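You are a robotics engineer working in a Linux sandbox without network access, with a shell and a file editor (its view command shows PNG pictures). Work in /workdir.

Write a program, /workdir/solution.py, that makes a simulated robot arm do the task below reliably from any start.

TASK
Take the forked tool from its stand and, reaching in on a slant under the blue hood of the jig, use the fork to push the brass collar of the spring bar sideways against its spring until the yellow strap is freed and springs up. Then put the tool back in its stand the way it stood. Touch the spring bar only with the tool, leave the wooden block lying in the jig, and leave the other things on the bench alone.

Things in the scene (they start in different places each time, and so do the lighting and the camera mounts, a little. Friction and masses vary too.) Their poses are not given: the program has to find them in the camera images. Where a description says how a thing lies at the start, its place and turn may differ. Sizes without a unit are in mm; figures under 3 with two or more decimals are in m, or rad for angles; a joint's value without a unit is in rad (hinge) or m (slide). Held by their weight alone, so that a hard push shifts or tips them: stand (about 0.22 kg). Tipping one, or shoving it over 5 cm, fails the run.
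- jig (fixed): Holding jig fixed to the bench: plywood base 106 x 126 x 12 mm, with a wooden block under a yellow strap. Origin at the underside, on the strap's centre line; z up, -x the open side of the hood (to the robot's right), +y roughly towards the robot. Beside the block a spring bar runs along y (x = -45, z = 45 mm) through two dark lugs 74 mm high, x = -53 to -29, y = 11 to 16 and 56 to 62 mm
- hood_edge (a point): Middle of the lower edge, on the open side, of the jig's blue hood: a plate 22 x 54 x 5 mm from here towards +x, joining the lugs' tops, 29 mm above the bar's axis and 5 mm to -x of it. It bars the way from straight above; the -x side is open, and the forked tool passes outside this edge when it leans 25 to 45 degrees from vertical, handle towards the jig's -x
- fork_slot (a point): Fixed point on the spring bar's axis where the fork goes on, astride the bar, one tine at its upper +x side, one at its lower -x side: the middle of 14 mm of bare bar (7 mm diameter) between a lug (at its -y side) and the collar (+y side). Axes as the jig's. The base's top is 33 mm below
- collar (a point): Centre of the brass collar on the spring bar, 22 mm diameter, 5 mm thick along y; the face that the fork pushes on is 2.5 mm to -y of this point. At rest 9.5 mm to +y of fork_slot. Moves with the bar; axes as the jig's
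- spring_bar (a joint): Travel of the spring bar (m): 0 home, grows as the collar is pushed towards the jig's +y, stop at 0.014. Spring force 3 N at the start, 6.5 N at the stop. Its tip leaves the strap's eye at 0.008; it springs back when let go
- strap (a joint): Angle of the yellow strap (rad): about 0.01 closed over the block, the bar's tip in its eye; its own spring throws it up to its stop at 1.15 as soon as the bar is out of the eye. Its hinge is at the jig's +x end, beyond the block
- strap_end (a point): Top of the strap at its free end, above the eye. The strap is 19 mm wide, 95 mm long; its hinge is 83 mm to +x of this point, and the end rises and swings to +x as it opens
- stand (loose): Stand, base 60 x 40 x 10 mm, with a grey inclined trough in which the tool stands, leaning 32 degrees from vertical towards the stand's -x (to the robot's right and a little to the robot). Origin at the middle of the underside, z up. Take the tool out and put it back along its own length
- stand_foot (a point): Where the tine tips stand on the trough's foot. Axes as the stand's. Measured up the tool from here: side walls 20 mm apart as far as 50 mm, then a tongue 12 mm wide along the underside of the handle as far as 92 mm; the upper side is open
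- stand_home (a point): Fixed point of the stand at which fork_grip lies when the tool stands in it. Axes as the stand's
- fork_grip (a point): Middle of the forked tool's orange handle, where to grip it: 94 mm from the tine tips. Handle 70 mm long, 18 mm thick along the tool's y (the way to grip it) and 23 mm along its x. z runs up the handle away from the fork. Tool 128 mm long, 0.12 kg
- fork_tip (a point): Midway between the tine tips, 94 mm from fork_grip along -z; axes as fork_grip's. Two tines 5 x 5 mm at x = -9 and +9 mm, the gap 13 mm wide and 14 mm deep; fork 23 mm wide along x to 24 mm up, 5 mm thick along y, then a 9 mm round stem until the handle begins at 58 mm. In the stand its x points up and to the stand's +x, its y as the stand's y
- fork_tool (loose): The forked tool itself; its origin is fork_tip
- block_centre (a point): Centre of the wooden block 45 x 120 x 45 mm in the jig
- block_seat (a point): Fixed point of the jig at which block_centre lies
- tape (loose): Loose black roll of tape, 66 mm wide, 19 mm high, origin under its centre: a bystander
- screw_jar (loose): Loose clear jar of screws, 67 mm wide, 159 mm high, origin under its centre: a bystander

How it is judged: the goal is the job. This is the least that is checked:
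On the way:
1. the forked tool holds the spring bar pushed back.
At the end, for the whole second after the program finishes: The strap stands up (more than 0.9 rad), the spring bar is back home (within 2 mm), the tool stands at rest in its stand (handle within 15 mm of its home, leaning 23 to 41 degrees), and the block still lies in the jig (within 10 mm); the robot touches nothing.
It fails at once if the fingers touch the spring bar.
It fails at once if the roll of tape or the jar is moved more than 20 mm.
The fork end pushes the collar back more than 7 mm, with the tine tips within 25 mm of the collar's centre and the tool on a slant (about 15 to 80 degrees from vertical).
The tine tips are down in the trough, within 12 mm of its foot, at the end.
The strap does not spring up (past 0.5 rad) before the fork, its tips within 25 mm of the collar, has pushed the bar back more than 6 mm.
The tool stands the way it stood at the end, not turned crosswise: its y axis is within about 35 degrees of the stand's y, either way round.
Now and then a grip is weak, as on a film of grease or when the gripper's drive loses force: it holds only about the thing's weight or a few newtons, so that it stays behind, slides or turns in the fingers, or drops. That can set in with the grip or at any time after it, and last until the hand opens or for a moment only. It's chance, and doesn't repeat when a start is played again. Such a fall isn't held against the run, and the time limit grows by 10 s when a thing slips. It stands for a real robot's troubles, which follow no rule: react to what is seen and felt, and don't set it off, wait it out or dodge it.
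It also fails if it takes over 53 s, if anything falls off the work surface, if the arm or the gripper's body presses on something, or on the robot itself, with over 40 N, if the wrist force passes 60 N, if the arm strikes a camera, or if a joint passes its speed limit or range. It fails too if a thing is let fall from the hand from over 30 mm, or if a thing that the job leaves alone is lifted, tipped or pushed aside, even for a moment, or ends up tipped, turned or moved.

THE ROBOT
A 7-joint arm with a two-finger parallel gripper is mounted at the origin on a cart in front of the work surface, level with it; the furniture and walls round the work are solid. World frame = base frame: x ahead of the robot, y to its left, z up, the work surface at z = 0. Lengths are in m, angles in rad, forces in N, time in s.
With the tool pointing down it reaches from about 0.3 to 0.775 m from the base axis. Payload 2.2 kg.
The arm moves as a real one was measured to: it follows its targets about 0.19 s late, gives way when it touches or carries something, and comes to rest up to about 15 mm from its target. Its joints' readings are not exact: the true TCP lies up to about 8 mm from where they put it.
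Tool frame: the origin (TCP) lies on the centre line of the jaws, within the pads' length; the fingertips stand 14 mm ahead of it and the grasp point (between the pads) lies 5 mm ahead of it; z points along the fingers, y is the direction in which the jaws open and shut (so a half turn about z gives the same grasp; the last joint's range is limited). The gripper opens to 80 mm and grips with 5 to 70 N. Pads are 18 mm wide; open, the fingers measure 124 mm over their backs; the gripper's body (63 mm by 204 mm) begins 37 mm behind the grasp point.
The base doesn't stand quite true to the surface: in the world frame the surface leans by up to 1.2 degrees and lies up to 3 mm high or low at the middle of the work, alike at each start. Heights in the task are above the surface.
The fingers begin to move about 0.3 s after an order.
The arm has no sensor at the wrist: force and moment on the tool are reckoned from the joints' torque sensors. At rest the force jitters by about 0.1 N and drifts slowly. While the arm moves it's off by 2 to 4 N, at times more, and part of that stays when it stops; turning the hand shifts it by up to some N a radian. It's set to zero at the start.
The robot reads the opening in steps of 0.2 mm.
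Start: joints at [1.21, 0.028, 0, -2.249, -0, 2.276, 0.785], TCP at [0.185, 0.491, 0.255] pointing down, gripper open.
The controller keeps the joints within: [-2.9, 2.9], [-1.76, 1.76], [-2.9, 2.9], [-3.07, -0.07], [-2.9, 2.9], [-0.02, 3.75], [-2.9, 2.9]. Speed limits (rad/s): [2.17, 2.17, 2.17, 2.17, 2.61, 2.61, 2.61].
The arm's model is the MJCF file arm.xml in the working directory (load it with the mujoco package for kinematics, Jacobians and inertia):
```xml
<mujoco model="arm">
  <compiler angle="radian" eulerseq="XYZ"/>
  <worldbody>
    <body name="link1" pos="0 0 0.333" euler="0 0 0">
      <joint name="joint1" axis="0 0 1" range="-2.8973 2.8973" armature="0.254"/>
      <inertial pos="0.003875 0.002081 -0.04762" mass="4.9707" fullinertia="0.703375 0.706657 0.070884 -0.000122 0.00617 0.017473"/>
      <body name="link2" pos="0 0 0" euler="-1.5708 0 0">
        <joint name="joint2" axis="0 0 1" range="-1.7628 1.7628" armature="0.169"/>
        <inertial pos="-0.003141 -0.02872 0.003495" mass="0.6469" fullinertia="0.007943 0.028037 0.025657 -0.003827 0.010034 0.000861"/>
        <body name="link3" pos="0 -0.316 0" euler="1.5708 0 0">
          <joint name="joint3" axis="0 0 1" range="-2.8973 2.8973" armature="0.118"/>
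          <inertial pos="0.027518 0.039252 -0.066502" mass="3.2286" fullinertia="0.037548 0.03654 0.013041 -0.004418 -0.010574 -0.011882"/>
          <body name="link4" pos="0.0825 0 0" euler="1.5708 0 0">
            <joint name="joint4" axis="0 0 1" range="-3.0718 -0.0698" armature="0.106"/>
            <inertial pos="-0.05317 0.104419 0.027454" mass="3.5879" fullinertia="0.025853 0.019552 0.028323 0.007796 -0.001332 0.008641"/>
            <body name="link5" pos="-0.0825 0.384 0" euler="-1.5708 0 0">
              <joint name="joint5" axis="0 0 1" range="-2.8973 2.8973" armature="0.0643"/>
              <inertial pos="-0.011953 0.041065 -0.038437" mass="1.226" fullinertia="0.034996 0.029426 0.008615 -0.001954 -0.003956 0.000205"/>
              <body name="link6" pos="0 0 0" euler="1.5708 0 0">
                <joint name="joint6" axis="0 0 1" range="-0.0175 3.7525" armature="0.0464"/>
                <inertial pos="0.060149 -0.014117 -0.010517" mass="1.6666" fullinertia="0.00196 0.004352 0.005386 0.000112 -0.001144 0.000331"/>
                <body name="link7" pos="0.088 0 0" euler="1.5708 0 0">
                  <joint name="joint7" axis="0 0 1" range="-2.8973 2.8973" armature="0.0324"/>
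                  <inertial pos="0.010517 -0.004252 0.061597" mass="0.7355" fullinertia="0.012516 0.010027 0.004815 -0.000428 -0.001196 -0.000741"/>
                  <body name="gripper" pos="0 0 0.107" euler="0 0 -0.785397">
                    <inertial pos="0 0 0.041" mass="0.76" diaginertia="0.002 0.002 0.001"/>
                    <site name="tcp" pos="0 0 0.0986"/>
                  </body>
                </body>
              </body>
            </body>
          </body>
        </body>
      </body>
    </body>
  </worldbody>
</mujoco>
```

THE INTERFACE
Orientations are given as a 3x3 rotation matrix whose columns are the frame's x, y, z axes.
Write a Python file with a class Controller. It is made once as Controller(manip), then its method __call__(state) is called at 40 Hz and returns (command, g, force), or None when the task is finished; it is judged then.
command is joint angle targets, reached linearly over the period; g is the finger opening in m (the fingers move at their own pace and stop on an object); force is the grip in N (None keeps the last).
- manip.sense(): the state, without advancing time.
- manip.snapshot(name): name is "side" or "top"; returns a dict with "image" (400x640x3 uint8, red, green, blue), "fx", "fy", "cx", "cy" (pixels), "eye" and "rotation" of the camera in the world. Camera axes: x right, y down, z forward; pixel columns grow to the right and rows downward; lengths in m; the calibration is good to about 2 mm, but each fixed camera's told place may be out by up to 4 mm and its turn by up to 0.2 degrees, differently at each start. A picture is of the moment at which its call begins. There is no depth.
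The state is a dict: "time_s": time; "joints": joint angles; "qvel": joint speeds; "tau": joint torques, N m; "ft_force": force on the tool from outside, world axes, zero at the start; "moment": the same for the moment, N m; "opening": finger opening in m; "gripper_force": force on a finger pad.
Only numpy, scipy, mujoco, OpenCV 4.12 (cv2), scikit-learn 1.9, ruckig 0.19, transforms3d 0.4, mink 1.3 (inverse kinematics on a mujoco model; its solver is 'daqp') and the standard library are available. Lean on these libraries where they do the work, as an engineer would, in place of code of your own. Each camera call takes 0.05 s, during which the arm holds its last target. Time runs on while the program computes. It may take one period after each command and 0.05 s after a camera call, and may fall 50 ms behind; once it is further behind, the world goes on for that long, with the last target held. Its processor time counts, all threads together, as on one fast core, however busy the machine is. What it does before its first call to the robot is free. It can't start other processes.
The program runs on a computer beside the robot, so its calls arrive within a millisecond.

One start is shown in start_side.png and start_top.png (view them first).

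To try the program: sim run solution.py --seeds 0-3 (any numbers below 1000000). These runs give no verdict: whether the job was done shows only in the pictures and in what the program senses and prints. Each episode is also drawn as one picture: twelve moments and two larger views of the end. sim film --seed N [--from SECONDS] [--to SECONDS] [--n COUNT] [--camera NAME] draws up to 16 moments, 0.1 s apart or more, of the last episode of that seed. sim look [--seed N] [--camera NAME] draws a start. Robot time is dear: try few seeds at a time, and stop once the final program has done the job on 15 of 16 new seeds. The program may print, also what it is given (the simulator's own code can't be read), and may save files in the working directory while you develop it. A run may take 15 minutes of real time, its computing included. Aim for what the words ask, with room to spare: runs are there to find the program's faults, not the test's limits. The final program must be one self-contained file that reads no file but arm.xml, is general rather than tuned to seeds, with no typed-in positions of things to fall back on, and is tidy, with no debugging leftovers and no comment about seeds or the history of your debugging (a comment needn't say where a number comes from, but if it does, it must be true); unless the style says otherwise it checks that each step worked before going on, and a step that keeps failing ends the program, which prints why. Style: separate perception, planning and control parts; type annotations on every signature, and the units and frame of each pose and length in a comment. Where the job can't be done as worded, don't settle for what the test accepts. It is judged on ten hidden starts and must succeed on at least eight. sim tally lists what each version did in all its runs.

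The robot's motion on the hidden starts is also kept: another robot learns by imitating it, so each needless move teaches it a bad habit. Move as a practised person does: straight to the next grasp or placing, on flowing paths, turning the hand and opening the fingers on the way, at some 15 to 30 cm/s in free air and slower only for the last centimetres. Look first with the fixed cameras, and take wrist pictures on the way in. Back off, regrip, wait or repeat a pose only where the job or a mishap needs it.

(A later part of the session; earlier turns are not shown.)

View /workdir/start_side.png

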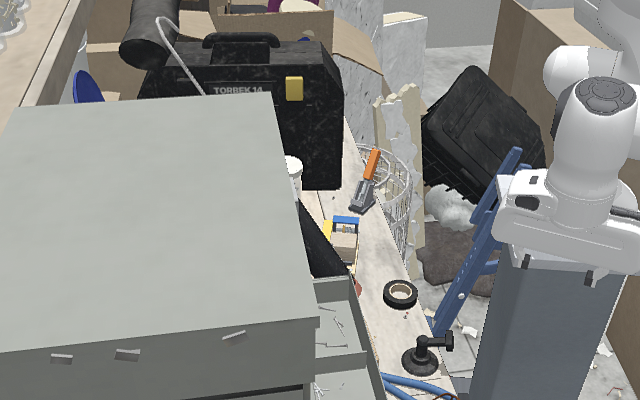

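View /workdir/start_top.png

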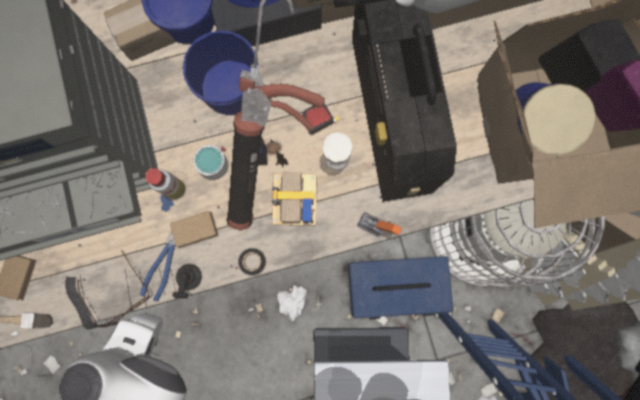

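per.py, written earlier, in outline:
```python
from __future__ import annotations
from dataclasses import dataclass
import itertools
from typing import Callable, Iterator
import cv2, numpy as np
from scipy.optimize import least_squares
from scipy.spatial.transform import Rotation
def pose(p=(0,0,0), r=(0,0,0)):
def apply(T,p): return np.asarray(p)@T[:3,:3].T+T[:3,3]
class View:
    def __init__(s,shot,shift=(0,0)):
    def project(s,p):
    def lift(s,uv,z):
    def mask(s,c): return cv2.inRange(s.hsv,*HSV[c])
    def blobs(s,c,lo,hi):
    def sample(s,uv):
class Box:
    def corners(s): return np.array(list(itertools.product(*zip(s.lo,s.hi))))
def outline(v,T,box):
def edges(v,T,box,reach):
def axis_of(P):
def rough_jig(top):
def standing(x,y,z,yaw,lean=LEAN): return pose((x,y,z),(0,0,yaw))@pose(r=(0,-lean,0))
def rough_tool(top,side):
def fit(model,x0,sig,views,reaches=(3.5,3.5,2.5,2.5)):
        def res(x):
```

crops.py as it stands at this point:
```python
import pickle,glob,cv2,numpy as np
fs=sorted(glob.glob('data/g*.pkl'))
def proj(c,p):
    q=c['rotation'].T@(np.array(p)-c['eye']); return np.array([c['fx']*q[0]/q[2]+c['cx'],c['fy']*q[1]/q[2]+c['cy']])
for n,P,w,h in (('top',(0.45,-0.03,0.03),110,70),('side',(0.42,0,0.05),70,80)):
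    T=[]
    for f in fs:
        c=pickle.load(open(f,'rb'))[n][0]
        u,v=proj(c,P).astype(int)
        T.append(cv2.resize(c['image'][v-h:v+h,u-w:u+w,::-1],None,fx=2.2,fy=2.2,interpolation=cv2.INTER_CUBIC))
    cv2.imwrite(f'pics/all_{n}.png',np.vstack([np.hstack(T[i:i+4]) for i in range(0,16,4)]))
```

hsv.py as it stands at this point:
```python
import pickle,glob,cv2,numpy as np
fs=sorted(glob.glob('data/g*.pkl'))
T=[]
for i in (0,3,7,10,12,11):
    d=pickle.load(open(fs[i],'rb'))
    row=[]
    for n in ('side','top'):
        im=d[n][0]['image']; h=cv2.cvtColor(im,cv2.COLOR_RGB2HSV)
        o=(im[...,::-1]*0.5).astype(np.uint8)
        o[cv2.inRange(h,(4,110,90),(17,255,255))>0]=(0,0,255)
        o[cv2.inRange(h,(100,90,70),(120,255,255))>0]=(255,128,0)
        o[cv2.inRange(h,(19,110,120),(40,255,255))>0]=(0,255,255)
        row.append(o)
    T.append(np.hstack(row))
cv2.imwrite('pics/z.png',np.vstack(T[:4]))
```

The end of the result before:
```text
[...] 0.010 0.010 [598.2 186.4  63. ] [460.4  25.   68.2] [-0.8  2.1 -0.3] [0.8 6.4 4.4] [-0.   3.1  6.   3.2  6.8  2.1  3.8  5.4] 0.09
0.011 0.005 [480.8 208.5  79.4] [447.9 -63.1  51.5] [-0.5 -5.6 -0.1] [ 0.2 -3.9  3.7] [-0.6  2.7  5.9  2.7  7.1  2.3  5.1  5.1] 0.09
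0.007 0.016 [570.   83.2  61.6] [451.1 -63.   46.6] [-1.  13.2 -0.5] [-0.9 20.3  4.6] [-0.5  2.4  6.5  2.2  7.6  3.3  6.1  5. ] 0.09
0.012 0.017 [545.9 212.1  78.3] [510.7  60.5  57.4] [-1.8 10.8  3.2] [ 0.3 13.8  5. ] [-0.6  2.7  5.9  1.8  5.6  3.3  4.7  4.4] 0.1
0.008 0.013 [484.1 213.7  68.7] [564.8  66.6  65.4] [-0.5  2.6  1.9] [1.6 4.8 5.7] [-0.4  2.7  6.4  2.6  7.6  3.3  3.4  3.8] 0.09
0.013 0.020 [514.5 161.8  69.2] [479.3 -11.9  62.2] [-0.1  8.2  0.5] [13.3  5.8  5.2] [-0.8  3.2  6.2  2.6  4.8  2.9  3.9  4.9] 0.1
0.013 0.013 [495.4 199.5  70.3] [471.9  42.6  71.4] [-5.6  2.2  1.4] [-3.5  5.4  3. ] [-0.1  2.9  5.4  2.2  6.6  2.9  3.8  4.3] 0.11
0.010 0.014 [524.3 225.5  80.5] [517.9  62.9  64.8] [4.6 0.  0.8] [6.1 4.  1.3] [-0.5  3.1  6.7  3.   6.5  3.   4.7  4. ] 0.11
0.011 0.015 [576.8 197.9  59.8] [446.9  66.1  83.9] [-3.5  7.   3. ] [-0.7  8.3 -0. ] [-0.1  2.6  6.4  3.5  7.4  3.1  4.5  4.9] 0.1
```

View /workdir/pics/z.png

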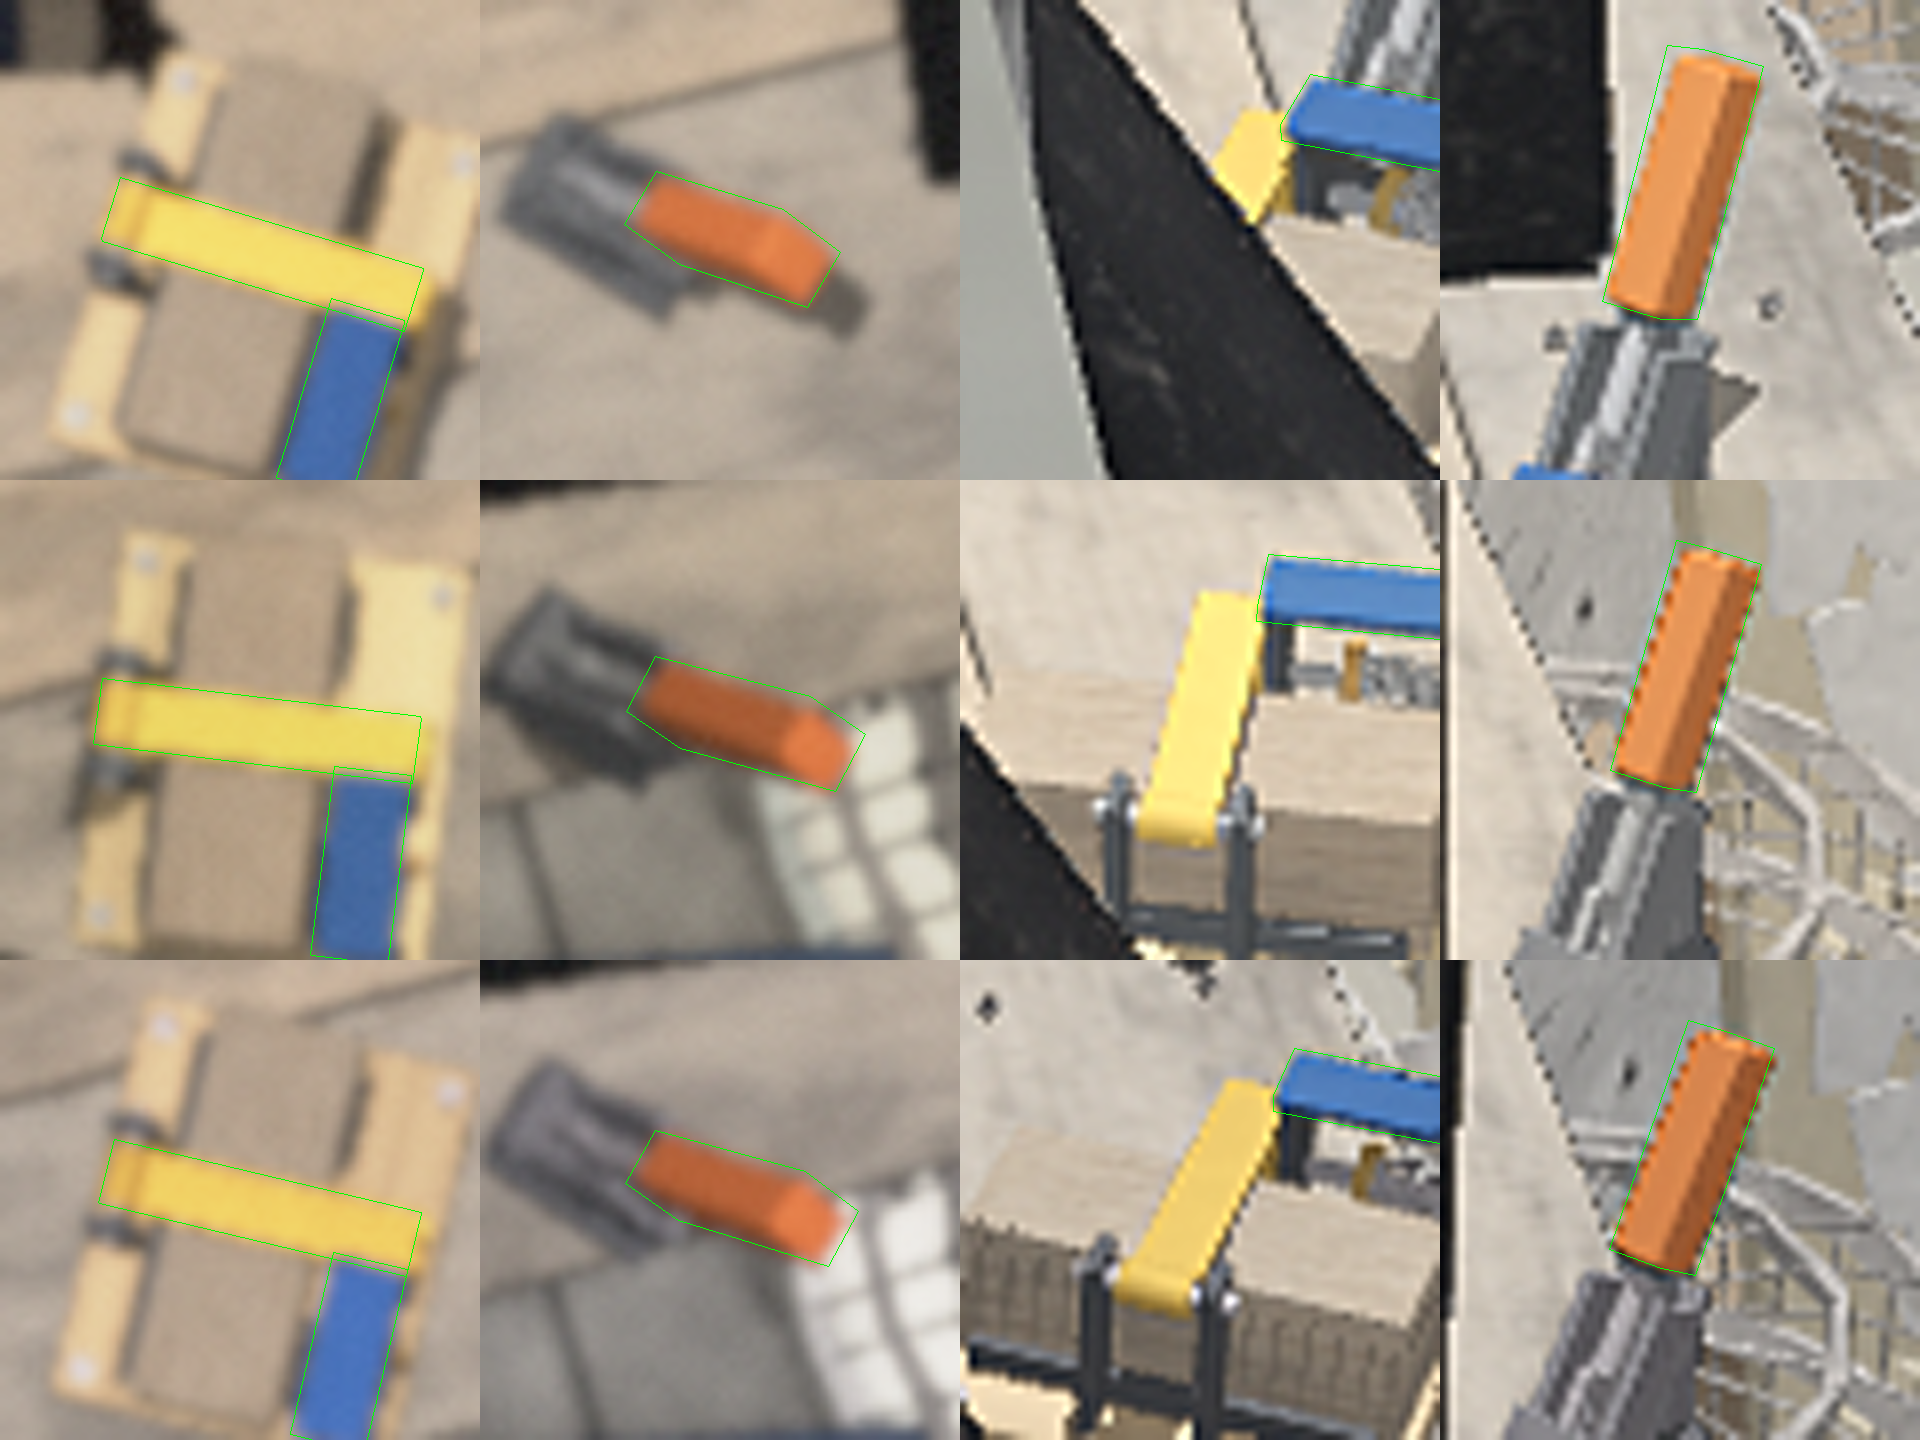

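```bash
cd /workdir; cat > t2.py <<'E'
from per import *
import pickle,glob,time
np.set_printoptions(precision=2,suppress=True,linewidth=200)
fs=sorted(glob.glob('data/g*.pkl'))
class Sh:
    def __init__(s,C,c): s.corners=np.array(C); s.colour=c
def hexa(a,b,h,z0,z1): return Sh([(x,y,z) for z in (z0,z1) for x,y in ((a,0),(b,h),(-b,h),(-a,0),(-b,-h),(b,-h))],'orange')
def outline2(v,T,box):
    C=box.corners; uv=v.project(apply(T,C)); h=cv2.convexHull(uv.astype(np.float32),returnPoints=False).ravel()
    W=[];N=[]
    for a,b in zip(h,np.roll(h,-1)):
        d=uv[b]-uv[a]; L=np.linalg.norm(d)
        if L<3: continue
        for t in np.linspace(1.2/L,1-1.2/L,int(L-1)):
            w=np.zeros(len(C)); w[a]=1-t; w[b]=t; W.append(w)
            n=np.array([d[1],-d[0]])/L; N.append(n*np.sign(n@(uv[a]-uv.mean(0))))
    return np.array(W),np.array(N)
def edges2(v,T,box,reach):
    W,N=outline2(v,T,box); uv=v.project(apply(T,W@box.corners))
    s=np.arange(-reach,reach+.01,.5)
    rgb=v.sample(uv[:,None]+s[:,None]*N[:,None]); ch=rgb@CH
    m=cv2.inRange(cv2.cvtColor(rgb.astype(np.uint8),cv2.COLOR_RGB2HSV),*HSV[box.colour])>0
    i=ch[:,:2].mean(1); o=ch[:,-2:].mean(1); d=i-o; dd=(d*d).sum(1)
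    a=((ch-o[:,None])*d[:,None]).sum(2)/(dd[:,None]+1e-6)
    off=np.trapezoid(np.clip(a,-.2,1.2),s,axis=1)-reach
    ok=m[:,1]&~m[:,-1]&(dd>20**2)
    return W[ok],N[ok],(uv+off[:,None]*N)[ok]
# globals: a b h z0 z1 | strap x0 x1 z | hood yc | tiltx tilty z0 | grip height | lean | bias x6
g0=np.array([11.5,5.5,9,58,128, -53,43,62, 36.5, 0,0,0, 100, 32, 0,0,0,0,0,0.]); gs=np.array([2,2,.1,.1,2, 4,4,4, .01, 12,12,2, 10, 2, .5,.5,.5,.5,.5,.5])
ls=np.array([20,20,10,20,20,10,1,1.5,1.5,1.5,1.5,1.5])
def model(g,l):
    Tb=pose((.5,.1,g[11]/1e3),(g[9]/1e3,g[10]/1e3,0))@pose((-.5,-.1,0))
    J=Tb@pose((l[0]/1e3,l[1]/1e3,0),(0,0,l[2]/57.3))
    T=Tb@standing(l[3]/1e3,l[4]/1e3,g[12]/1e3,l[5]/57.3,g[13]/57.3)@pose(r=(l[6]/57.3,0,0))@pose((0,0,-.094))
    return [(T,hexa(*g[:5]/1e3)),(J,Box((-.05,g[8]/1e3-.027,.074),(-.028,g[8]/1e3+.027,.079),'blue')),(J,Box((g[5]/1e3,-.0095,g[7]/1e3-.004),(g[6]/1e3,.0095,g[7]/1e3),'yellow'))]
E=[];L=[]
for f in fs:
    d=pickle.load(open(f,'rb')); side,top=View(d['side'][0]),View(d['top'][0]); j=rough_jig(top); e,c,yaw=rough_tool(top,side)
    E.append((top,side,top.c.copy(),side.c.copy())); L.append([j[1]*1e3,j[2]*1e3,j[3]*57.3,c[0]*1e3,c[1]*1e3,yaw*57.3-10,0,0,0,0,0,0])
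L0=np.array(L); L=L0.copy(); g=g0.copy()
def setc(e,l): e[0].c=e[2]+l[7:9]; e[1].c=e[3]+l[9:11]
n=len(g); m=len(ls)
for reach in (5.5,4.5,3.5,3.5,2.5,2.5,2.5,2.5):
    H=np.eye(n+m*len(E)); b=np.concatenate([(g-g0)/gs,((L-L0)/ls).ravel()]); RR=[]
    for i,e in enumerate(E):
        setc(e,L[i]); it=model(g,L[i]); obs=[(k,j,edges2(e[k],*it[j],min(reach,3.5) if k==0 else reach)) for k in (0,1) for j in range(3) if (k,j)!=(1,2) or reach<3]
        def res(x):
            it=model(x[:n],x[n:]); setc(e,x[n:])
            return np.concatenate([((e[k].project(apply(it[j][0],W@it[j][1].corners))-uv)*N).sum(1)-x[14+3*k+j] for k,j,(W,N,uv) in obs])/.5
        x=np.r_[g,L[i]]; s=np.r_[gs,ls]; r=res(x); J=np.array([(res(x+1e-3*s*u)-r)/1e-3 for u in np.eye(n+m)]).T; w=1/(1+r**2/(9 if reach>3 else 1))
        ix=np.r_[:n,n+m*i:n+m*i+m]; H[np.ix_(ix,ix)]+=J.T@(w[:,None]*J); b[ix]+=J.T@(w*r); RR.append(np.median(abs(r))*.5)
    dx=np.linalg.solve(H,b); g=g-dx[:n]*gs; L=L-dx[n:].reshape(-1,m)*ls
    print(g,np.mean(RR))
print(np.sqrt(np.diag(np.linalg.inv(H)))[:n]*gs); print(L)
I=[]
for i in (0,2,9):
    e=E[i]; setc(e,L[i]); it=model(g,L[i]); I.append(np.hstack([draw(e[k],it,apply(it[j][0],it[j][1].corners.mean(0)),30) for k in (0,1) for j in (0,1)]))
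cv2.imwrite('pics/z.png',np.vstack(I))
pickle.dump((g,L),open('data/fit.pk','wb'))
E
python t2.py
```

View /workdir/pics/z.png

```text
[ 12.35   8.17   8.92  58.   128.99 -54.98  42.84  69.18  36.5    1.46  -5.76  -3.    97.75  32.69   0.61  -0.05   0.08   0.42   0.66   0.  ] 0.7481822907313251
[ 11.7    8.78   8.96  58.   129.76 -55.82  42.62  70.68  36.5   -1.61  -4.42  -2.59  96.49  32.9    0.66  -0.04   0.1    0.54   0.63   0.  ] 0.18983560403081268
[ 11.24  10.19   8.92  58.   129.64 -56.03  42.73  69.74  36.5   -3.14  -6.76  -2.52  96.22  32.81   0.74  -0.05   0.1    0.56   0.61   0.  ] 0.16904094712919843
[ 11.23  10.74   8.93  58.   129.59 -56.1   42.76  69.39  36.5   -2.97  -7.64  -2.51  96.22  32.69   0.75  -0.05   0.1    0.56   0.61   0.  ] 0.16986614476753029
[ 11.57  10.65   8.97  58.   128.94 -55.38  43.12  66.33  36.5   -4.26  -8.97  -1.56  96.46  32.89   0.6   -0.04   0.06   0.49   0.65   0.2 ] 0.17888822184437864
[ 11.72  10.44   8.97  58.   128.64 -54.91  43.46  64.45  36.5   -4.02  -9.43  -1.05  96.62  32.85   0.55  -0.04   0.05   0.43   0.65   0.27] 0.13805927479255137
[ 11.78  10.33   8.97  58.   128.52 -54.56  43.58  63.5   36.51  -3.03 -10.46  -0.71  96.83  32.73   0.54  -0.04   0.04   0.4    0.65   0.27] 0.13033323304942057
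[ 11.8   10.27   8.97  58.   128.47 -54.3   43.53  62.97  36.51  -0.65 -12.06  -0.57  97.21  32.54   0.53  -0.04   0.04   0.38   0.64   0.27] 0.1282282530760986
[0.41 0.25 0.1  0.1  0.35 0.15 0.13 0.2  0.01 2.48 2.1  0.94 0.42 0.35 0.06 0.02 0.01 0.07 0.02 0.02]
[[ 565.46  203.9    73.45  504.48   58.46   58.7     0.32    2.08   -1.63    0.32    2.14    0.  ]
 [ 488.96  209.22   82.11  464.53 -103.03   56.32    0.07   -0.67    2.14    1.53   -0.79    0.  ]
 [ 480.79  153.2    75.94  469.22  -98.48   55.41    0.36    1.67    1.5     2.09   -0.93    0.  ]
 [ 530.9   219.82   73.3   473.1    71.51   69.11    0.22    1.64    0.05   -0.97    2.63    0.  ]
 [ 571.45  208.91   76.15  450.49   58.15   63.2    -1.57    0.75    0.37   -0.27    0.03    0.  ]
 [ 479.74  218.58   76.05  471.78   44.09   75.23   -1.54   -0.19    0.12   -2.84    1.11    0.  ]
 [ 513.36  118.69   65.49  473.36  -98.98   63.      0.11    1.34    1.62    2.32    0.91    0.  ]
 [ 598.    188.78   63.3   461.35   25.29   66.36   -0.14    0.86   -0.42    0.04   -0.      0.  ]
 [ 482.2   206.45   79.5   450.34  -66.78   50.64   -0.36   -0.89    0.26    0.53   -1.64    0.  ]
 [ 570.18   87.13   62.15  452.26  -60.66   46.55   -0.3     1.52   -0.26    0.38    2.68    0.  ]
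 [ 546.83  215.22   78.55  512.6    62.85   58.18    0.22    1.3     0.07    0.      1.35    0.  ]
 [ 483.97  215.57   68.69  565.73   68.15   67.36    0.39    0.78   -0.3    -0.88   -0.58    0.  ]
 [ 524.87  163.     69.23  489.45  -12.51   60.09   -0.2     0.42    4.03   -1.65   -0.07    0.  ]
 [ 494.04  200.     70.38  471.64   41.98   70.3     0.34    0.22   -0.91    1.18   -0.23    0.  ]
 [ 528.18  224.95   80.73  523.08   61.1    63.2    -0.15   -0.23    1.34   -1.05   -0.1     0.  ]
 [ 575.4   199.49   59.91  447.37   65.89   83.03   -1.06    0.57   -0.88    0.12    0.71    0.  ]]
```

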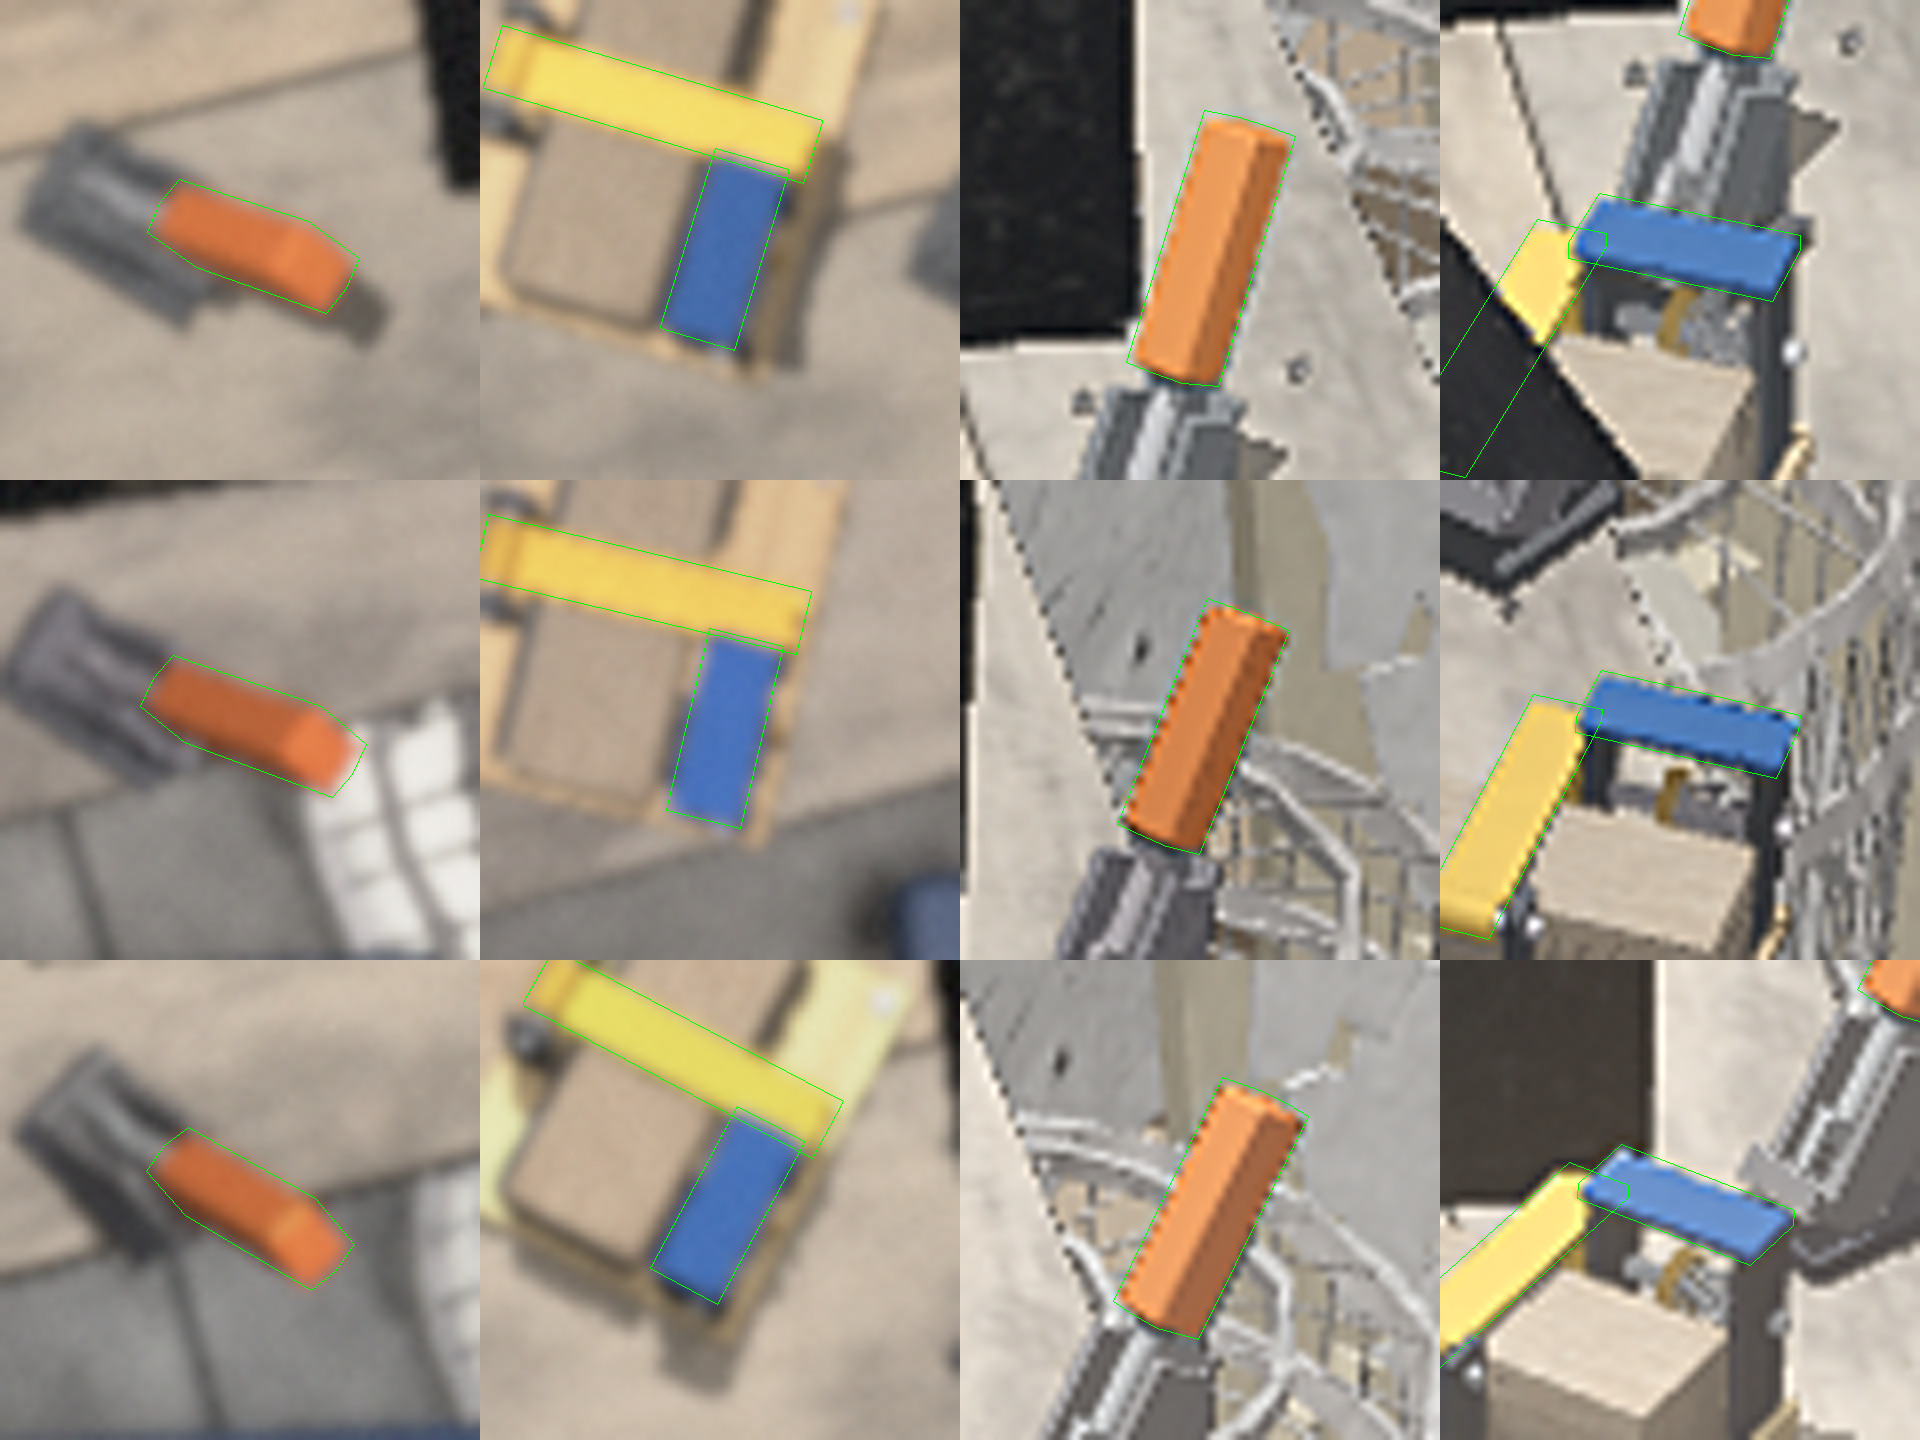

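```bash
cd /workdir; cat > t3.py <<'E'
from per import *
import pickle,glob,time
np.set_printoptions(precision=0,suppress=True,linewidth=200)
fs=sorted(glob.glob('data/g*.pkl')); g,L=pickle.load(open('data/fit.pk','rb')); I=[]
for f,l in zip(fs,L):
    d=pickle.load(open(f,'rb')); top=View(d['top'][0])
    J=pose((l[0]/1e3,l[1]/1e3,0),(0,0,l[2]/57.3)); S=pose((l[3]/1e3,l[4]/1e3,0),(0,0,l[5]/57.3))
    gray=top.rgb.min(2); cs=cv2.HoughCircles(gray,cv2.HOUGH_GRADIENT_ALT,1,10,param1=100,param2=.7,minRadius=12,maxRadius=18)
    out=[]
    for c in (cs[0] if cs is not None else []):
        p=top.lift(c[:2],.159)
        if np.linalg.norm(p-J[:3,3])<.4: out.append((p[:2]*1e3,apply(np.linalg.inv(J),p)[:2]*1e3,apply(np.linalg.inv(S),p)[:2]*1e3,c[2],top.rgb[int(c[1]),int(c[0])]))
    print('grip in jig',apply(np.linalg.inv(J),S[:3,3])[:2]*1e3, round(l[5]-l[2]),*[' '.join(map(str,o)) for o in out])
d=pickle.load(open(fs[1],'rb')); 
for n in ('top','side'):
    v=View(d[n][0]); im=cv2.resize(v.rgb[:,160:560,::-1],None,fx=2.5,fy=2.5,interpolation=cv2.INTER_CUBIC)
    im=(255*(im/255)**.6).astype(np.uint8)
    for z,col in((0,(0,0,255)),(.2,(0,255,0))):
        for x in np.arange(.5,.71,.05):
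            for y in (-.1,-.2):
                u=((v.project([x,y,z])-[160,0])*2.5).astype(int); cv2.circle(im,tuple(u),3,col,-1); cv2.putText(im,'%.2f'%x,tuple(u),0,.4,col)
    I.append(im)
cv2.imwrite('pics/z.png',np.hstack(I))
E
python t3.py
```

View /workdir/pics/z.png

```text
grip in jig [-157.   17.] -15 [613. 391.] [192.   8.] [340.  80.] 14.534457 [114 163 157] [661.  80.] [ -92. -127.] [ 100. -123.] 14.687845 [224 219 207] [408. 315.] [ 62. 183.] [169. 216.] 14.176304 [182 168 154] [487. 315.] [ 84. 107.] [210. 148.] 14.374338 [37 37 37] [357. 426.] [153. 263.] [237. 317.] 13.027286 [29 30 32]
grip in jig [-313.  -19.] -26 [606. 391.] [196. -91.] [490. 156.] 14.485965 [106 153 141] [385. 277.] [ 53. 112.] [272. 277.] 13.999494 [183 167 147] [649. 160.] [ -26. -165.] [321.  -8.] 14.8176365 [224 216 197] [352. 429.] [199. 165.] [381. 388.] 13.262028 [26 31 31] [615. 150.] [ -41. -133.] [294.  15.] 13.71287 [136 129 116] [482. 319.] [108.  22.] [361. 219.] 14.467506 [35 35 32]
grip in jig [-247.  -50.] -21 [610. 385.] [256. -69.] [478. 159.] 14.477297 [114 162 157] [610. 183.] [  60. -118.] [312.  44.] 14.769062 [239 235 228] [392. 280.] [101. 117.] [268. 278.] 13.680643 [185 172 160] [353. 420.] [228. 189.] [361. 390.] 12.986264 [29 29 24]
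grip in jig [-159.   13.] -4 [614. 388.] [185. -31.] [346. -18.] 14.414812 [114 165 157] [404. 307.] [ 47. 147.] [196. 149.] 14.521753 [191 176 159] [647. 110.] [ -72. -142.] [  98. -148.] 14.355363 [228 222 211] [353. 425.] [145. 229.] [287. 238.] 13.924021 [24 22 18]
grip in jig [-175.   81.] -13 [606. 385.] [179.   9.] [362.   9.] 13.799204 [124 176 165] [647.  94.] [ -94. -101.] [ 120. -159.] 14.501855 [224 226 226] [393. 278.] [ 24. 190.] [170. 151.] 13.639877 [214 196 175] [350. 424.] [156. 267.] [282. 255.] 13.073083 [24 22 25] [511. 516.] [284. 132.] [436. 152.] 14.337776 [206 182 158]
grip in jig [-171.  -34.] -1 [605. 388.] [195. -80.] [367. -41.] 14.2661495 [126 183 175] [596. 162.] [ -27. -126.] [146. -90.] 15.110457 [230 231 234] [395. 316.] [ 74. 106.] [243. 143.] 14.157369 [213 198 181] [351. 425.] [169. 175.] [337. 214.] 13.438659 [27 26 27] [519. 521.] [303.  35.] [473.  76.] 15.532188 [214 194 170]
grip in jig [-215.  -54.] -2 [609. 384.] [281.  23.] [492.  99.] 13.785486 [115 161 158] [642. 128.] [  62. -114.] [279. -47.] 14.6610775 [208 203 209] [383. 261.] [ 75. 178.] [280. 244.] 13.8551445 [177 165 155] [353. 420.] [208. 271.] [408. 343.] 12.688274 [47 45 43] [458. 122.] [-20.  52.] [189. 114.] 15.666599 [182 163 146] [482. 311.] [162. 108.] [370. 178.] 14.111588 [55 50 47]
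grip in jig [-207.   49.] 3 [611. 389.] [185.  79.] [393.   9.] 14.750478 [105 154 148] [572.  76.] [-112.  -27.] [ 91. -81.] 15.082445 [220 220 214] [407. 311.] [ 23. 226.] [239. 164.] 14.050419 [175 162 147] [354. 425.] [102. 324.] [323. 259.] 13.484337 [21 20 19]
grip in jig [-274.  -18.] -29 [610. 388.] [201. -92.] [452. 165.] 14.538125 [129 185 170] [389. 283.] [ 58. 106.] [231. 270.] 14.3262825 [218 200 176] [647. 134.] [ -41. -175.] [280. -24.] 14.975276 [229 232 231] [350. 424.] [190. 170.] [316. 389.] 13.223365 [28 30 30] [476. 317.] [108.  26.] [313. 223.] 13.161001 [34 33 36]
grip in jig [-186.   35.] -16 [612. 389.] [287. 104.] [437. 193.] 13.6794815 [122 179 171] [605. 223.] [136.  33.] [311.  84.] 14.711094 [232 232 229] [412. 258.] [ 77. 219.] [204. 248.] 13.852415 [197 183 166] [541. 208.] [94. 82.] [256. 120.] 14.320032 [118 107  94] [487. 317.] [164. 182.] [298. 235.] 13.81433 [33 33 31]
grip in jig [-156.    3.] -20 [610. 389.] [183. -28.] [328.  89.] 14.268113 [115 155 149] [388. 290.] [ 42. 171.] [127. 226.] 14.145785 [188 171 157] [651. 111.] [ -81. -123.] [114. -92.] 14.392308 [227 219 206] [353. 426.] [168. 232.] [225. 328.] 12.991264 [58 55 52]
grip in jig [-108. -130.] -1 [609. 389.] [208. -54.] [313.  83.] 14.075638 [116 169 164] [413. -72.] [-294.  -39.] [-188.   87.] 14.498237 [138 135 133] [419. 315.] [69. 97.] [171. 231.] 13.591893 [191 178 162] [654. 192.] [  40. -167.] [148. -34.] 14.494747 [235 232 223] [353. 427.] [149. 199.] [249. 334.] 12.966354 [31 28 29]
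grip in jig [-177.  -29.] -9 [604. 386.] [237.   6.] [403. 100.] 14.500866 [106 152 147] [629. 103.] [ -20. -119.] [169. -64.] 14.790651 [220 214 203] [396. 277.] [ 61. 161.] [204. 226.] 13.863676 [142 131 120] [344. 423.] [179. 262.] [305. 343.] 13.551161 [16 20 22] [410. -71.] [-260.   25.] [-90.  40.] 15.149022 [139 134 130]
grip in jig [-156.  -32.] 0 [612. 385.] [214. -49.] [370. -16.] 14.59643 [115 158 152] [625. 174.] [  20. -132.] [ 176. -100.] 14.75542 [228 224 215] [399. 259.] [ 24. 109.] [180. 141.] 13.882114 [180 172 158] [356. 424.] [164. 205.] [320. 238.] 13.192582 [49 49 46] [487. 315.] [106.  45.] [262.  78.] 14.228638 [58 52 51] [517. 520.] [309.  85.] [465. 118.] 14.88488 [167 152 136]
grip in jig [-163.  -21.] -18 [605. 392.] [177. -49.] [332.  76.] 14.5683775 [113 161 154] [647. 106.] [ -98. -137.] [ 96. -91.] 15.022412 [235 228 218] [387. 287.] [ 38. 149.] [140. 223.] 14.1504965 [198 182 166] [348. 428.] [172. 210.] [249. 322.] 13.445001 [37 36 36]
grip in jig [-180.   44.] 23 [606. 389.] [179.  68.] [ 340. -118.] 14.272793 [133 181 174] [390. 266.] [-36. 194.] [191.  82.] 14.478229 [215 199 182] [669. 108.] [ -32. -127.] [  69. -215.] 14.600762 [227 226 228] [351. 424.] [ 82. 307.] [344. 140.] 13.092737 [66 60 56] [459. 398.] [113. 200.] [331.  29.] 14.813024 [191 161 130] [480. 314.] [ 51. 140.] [250.  -2.] 14.450088 [68 62 59]
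```

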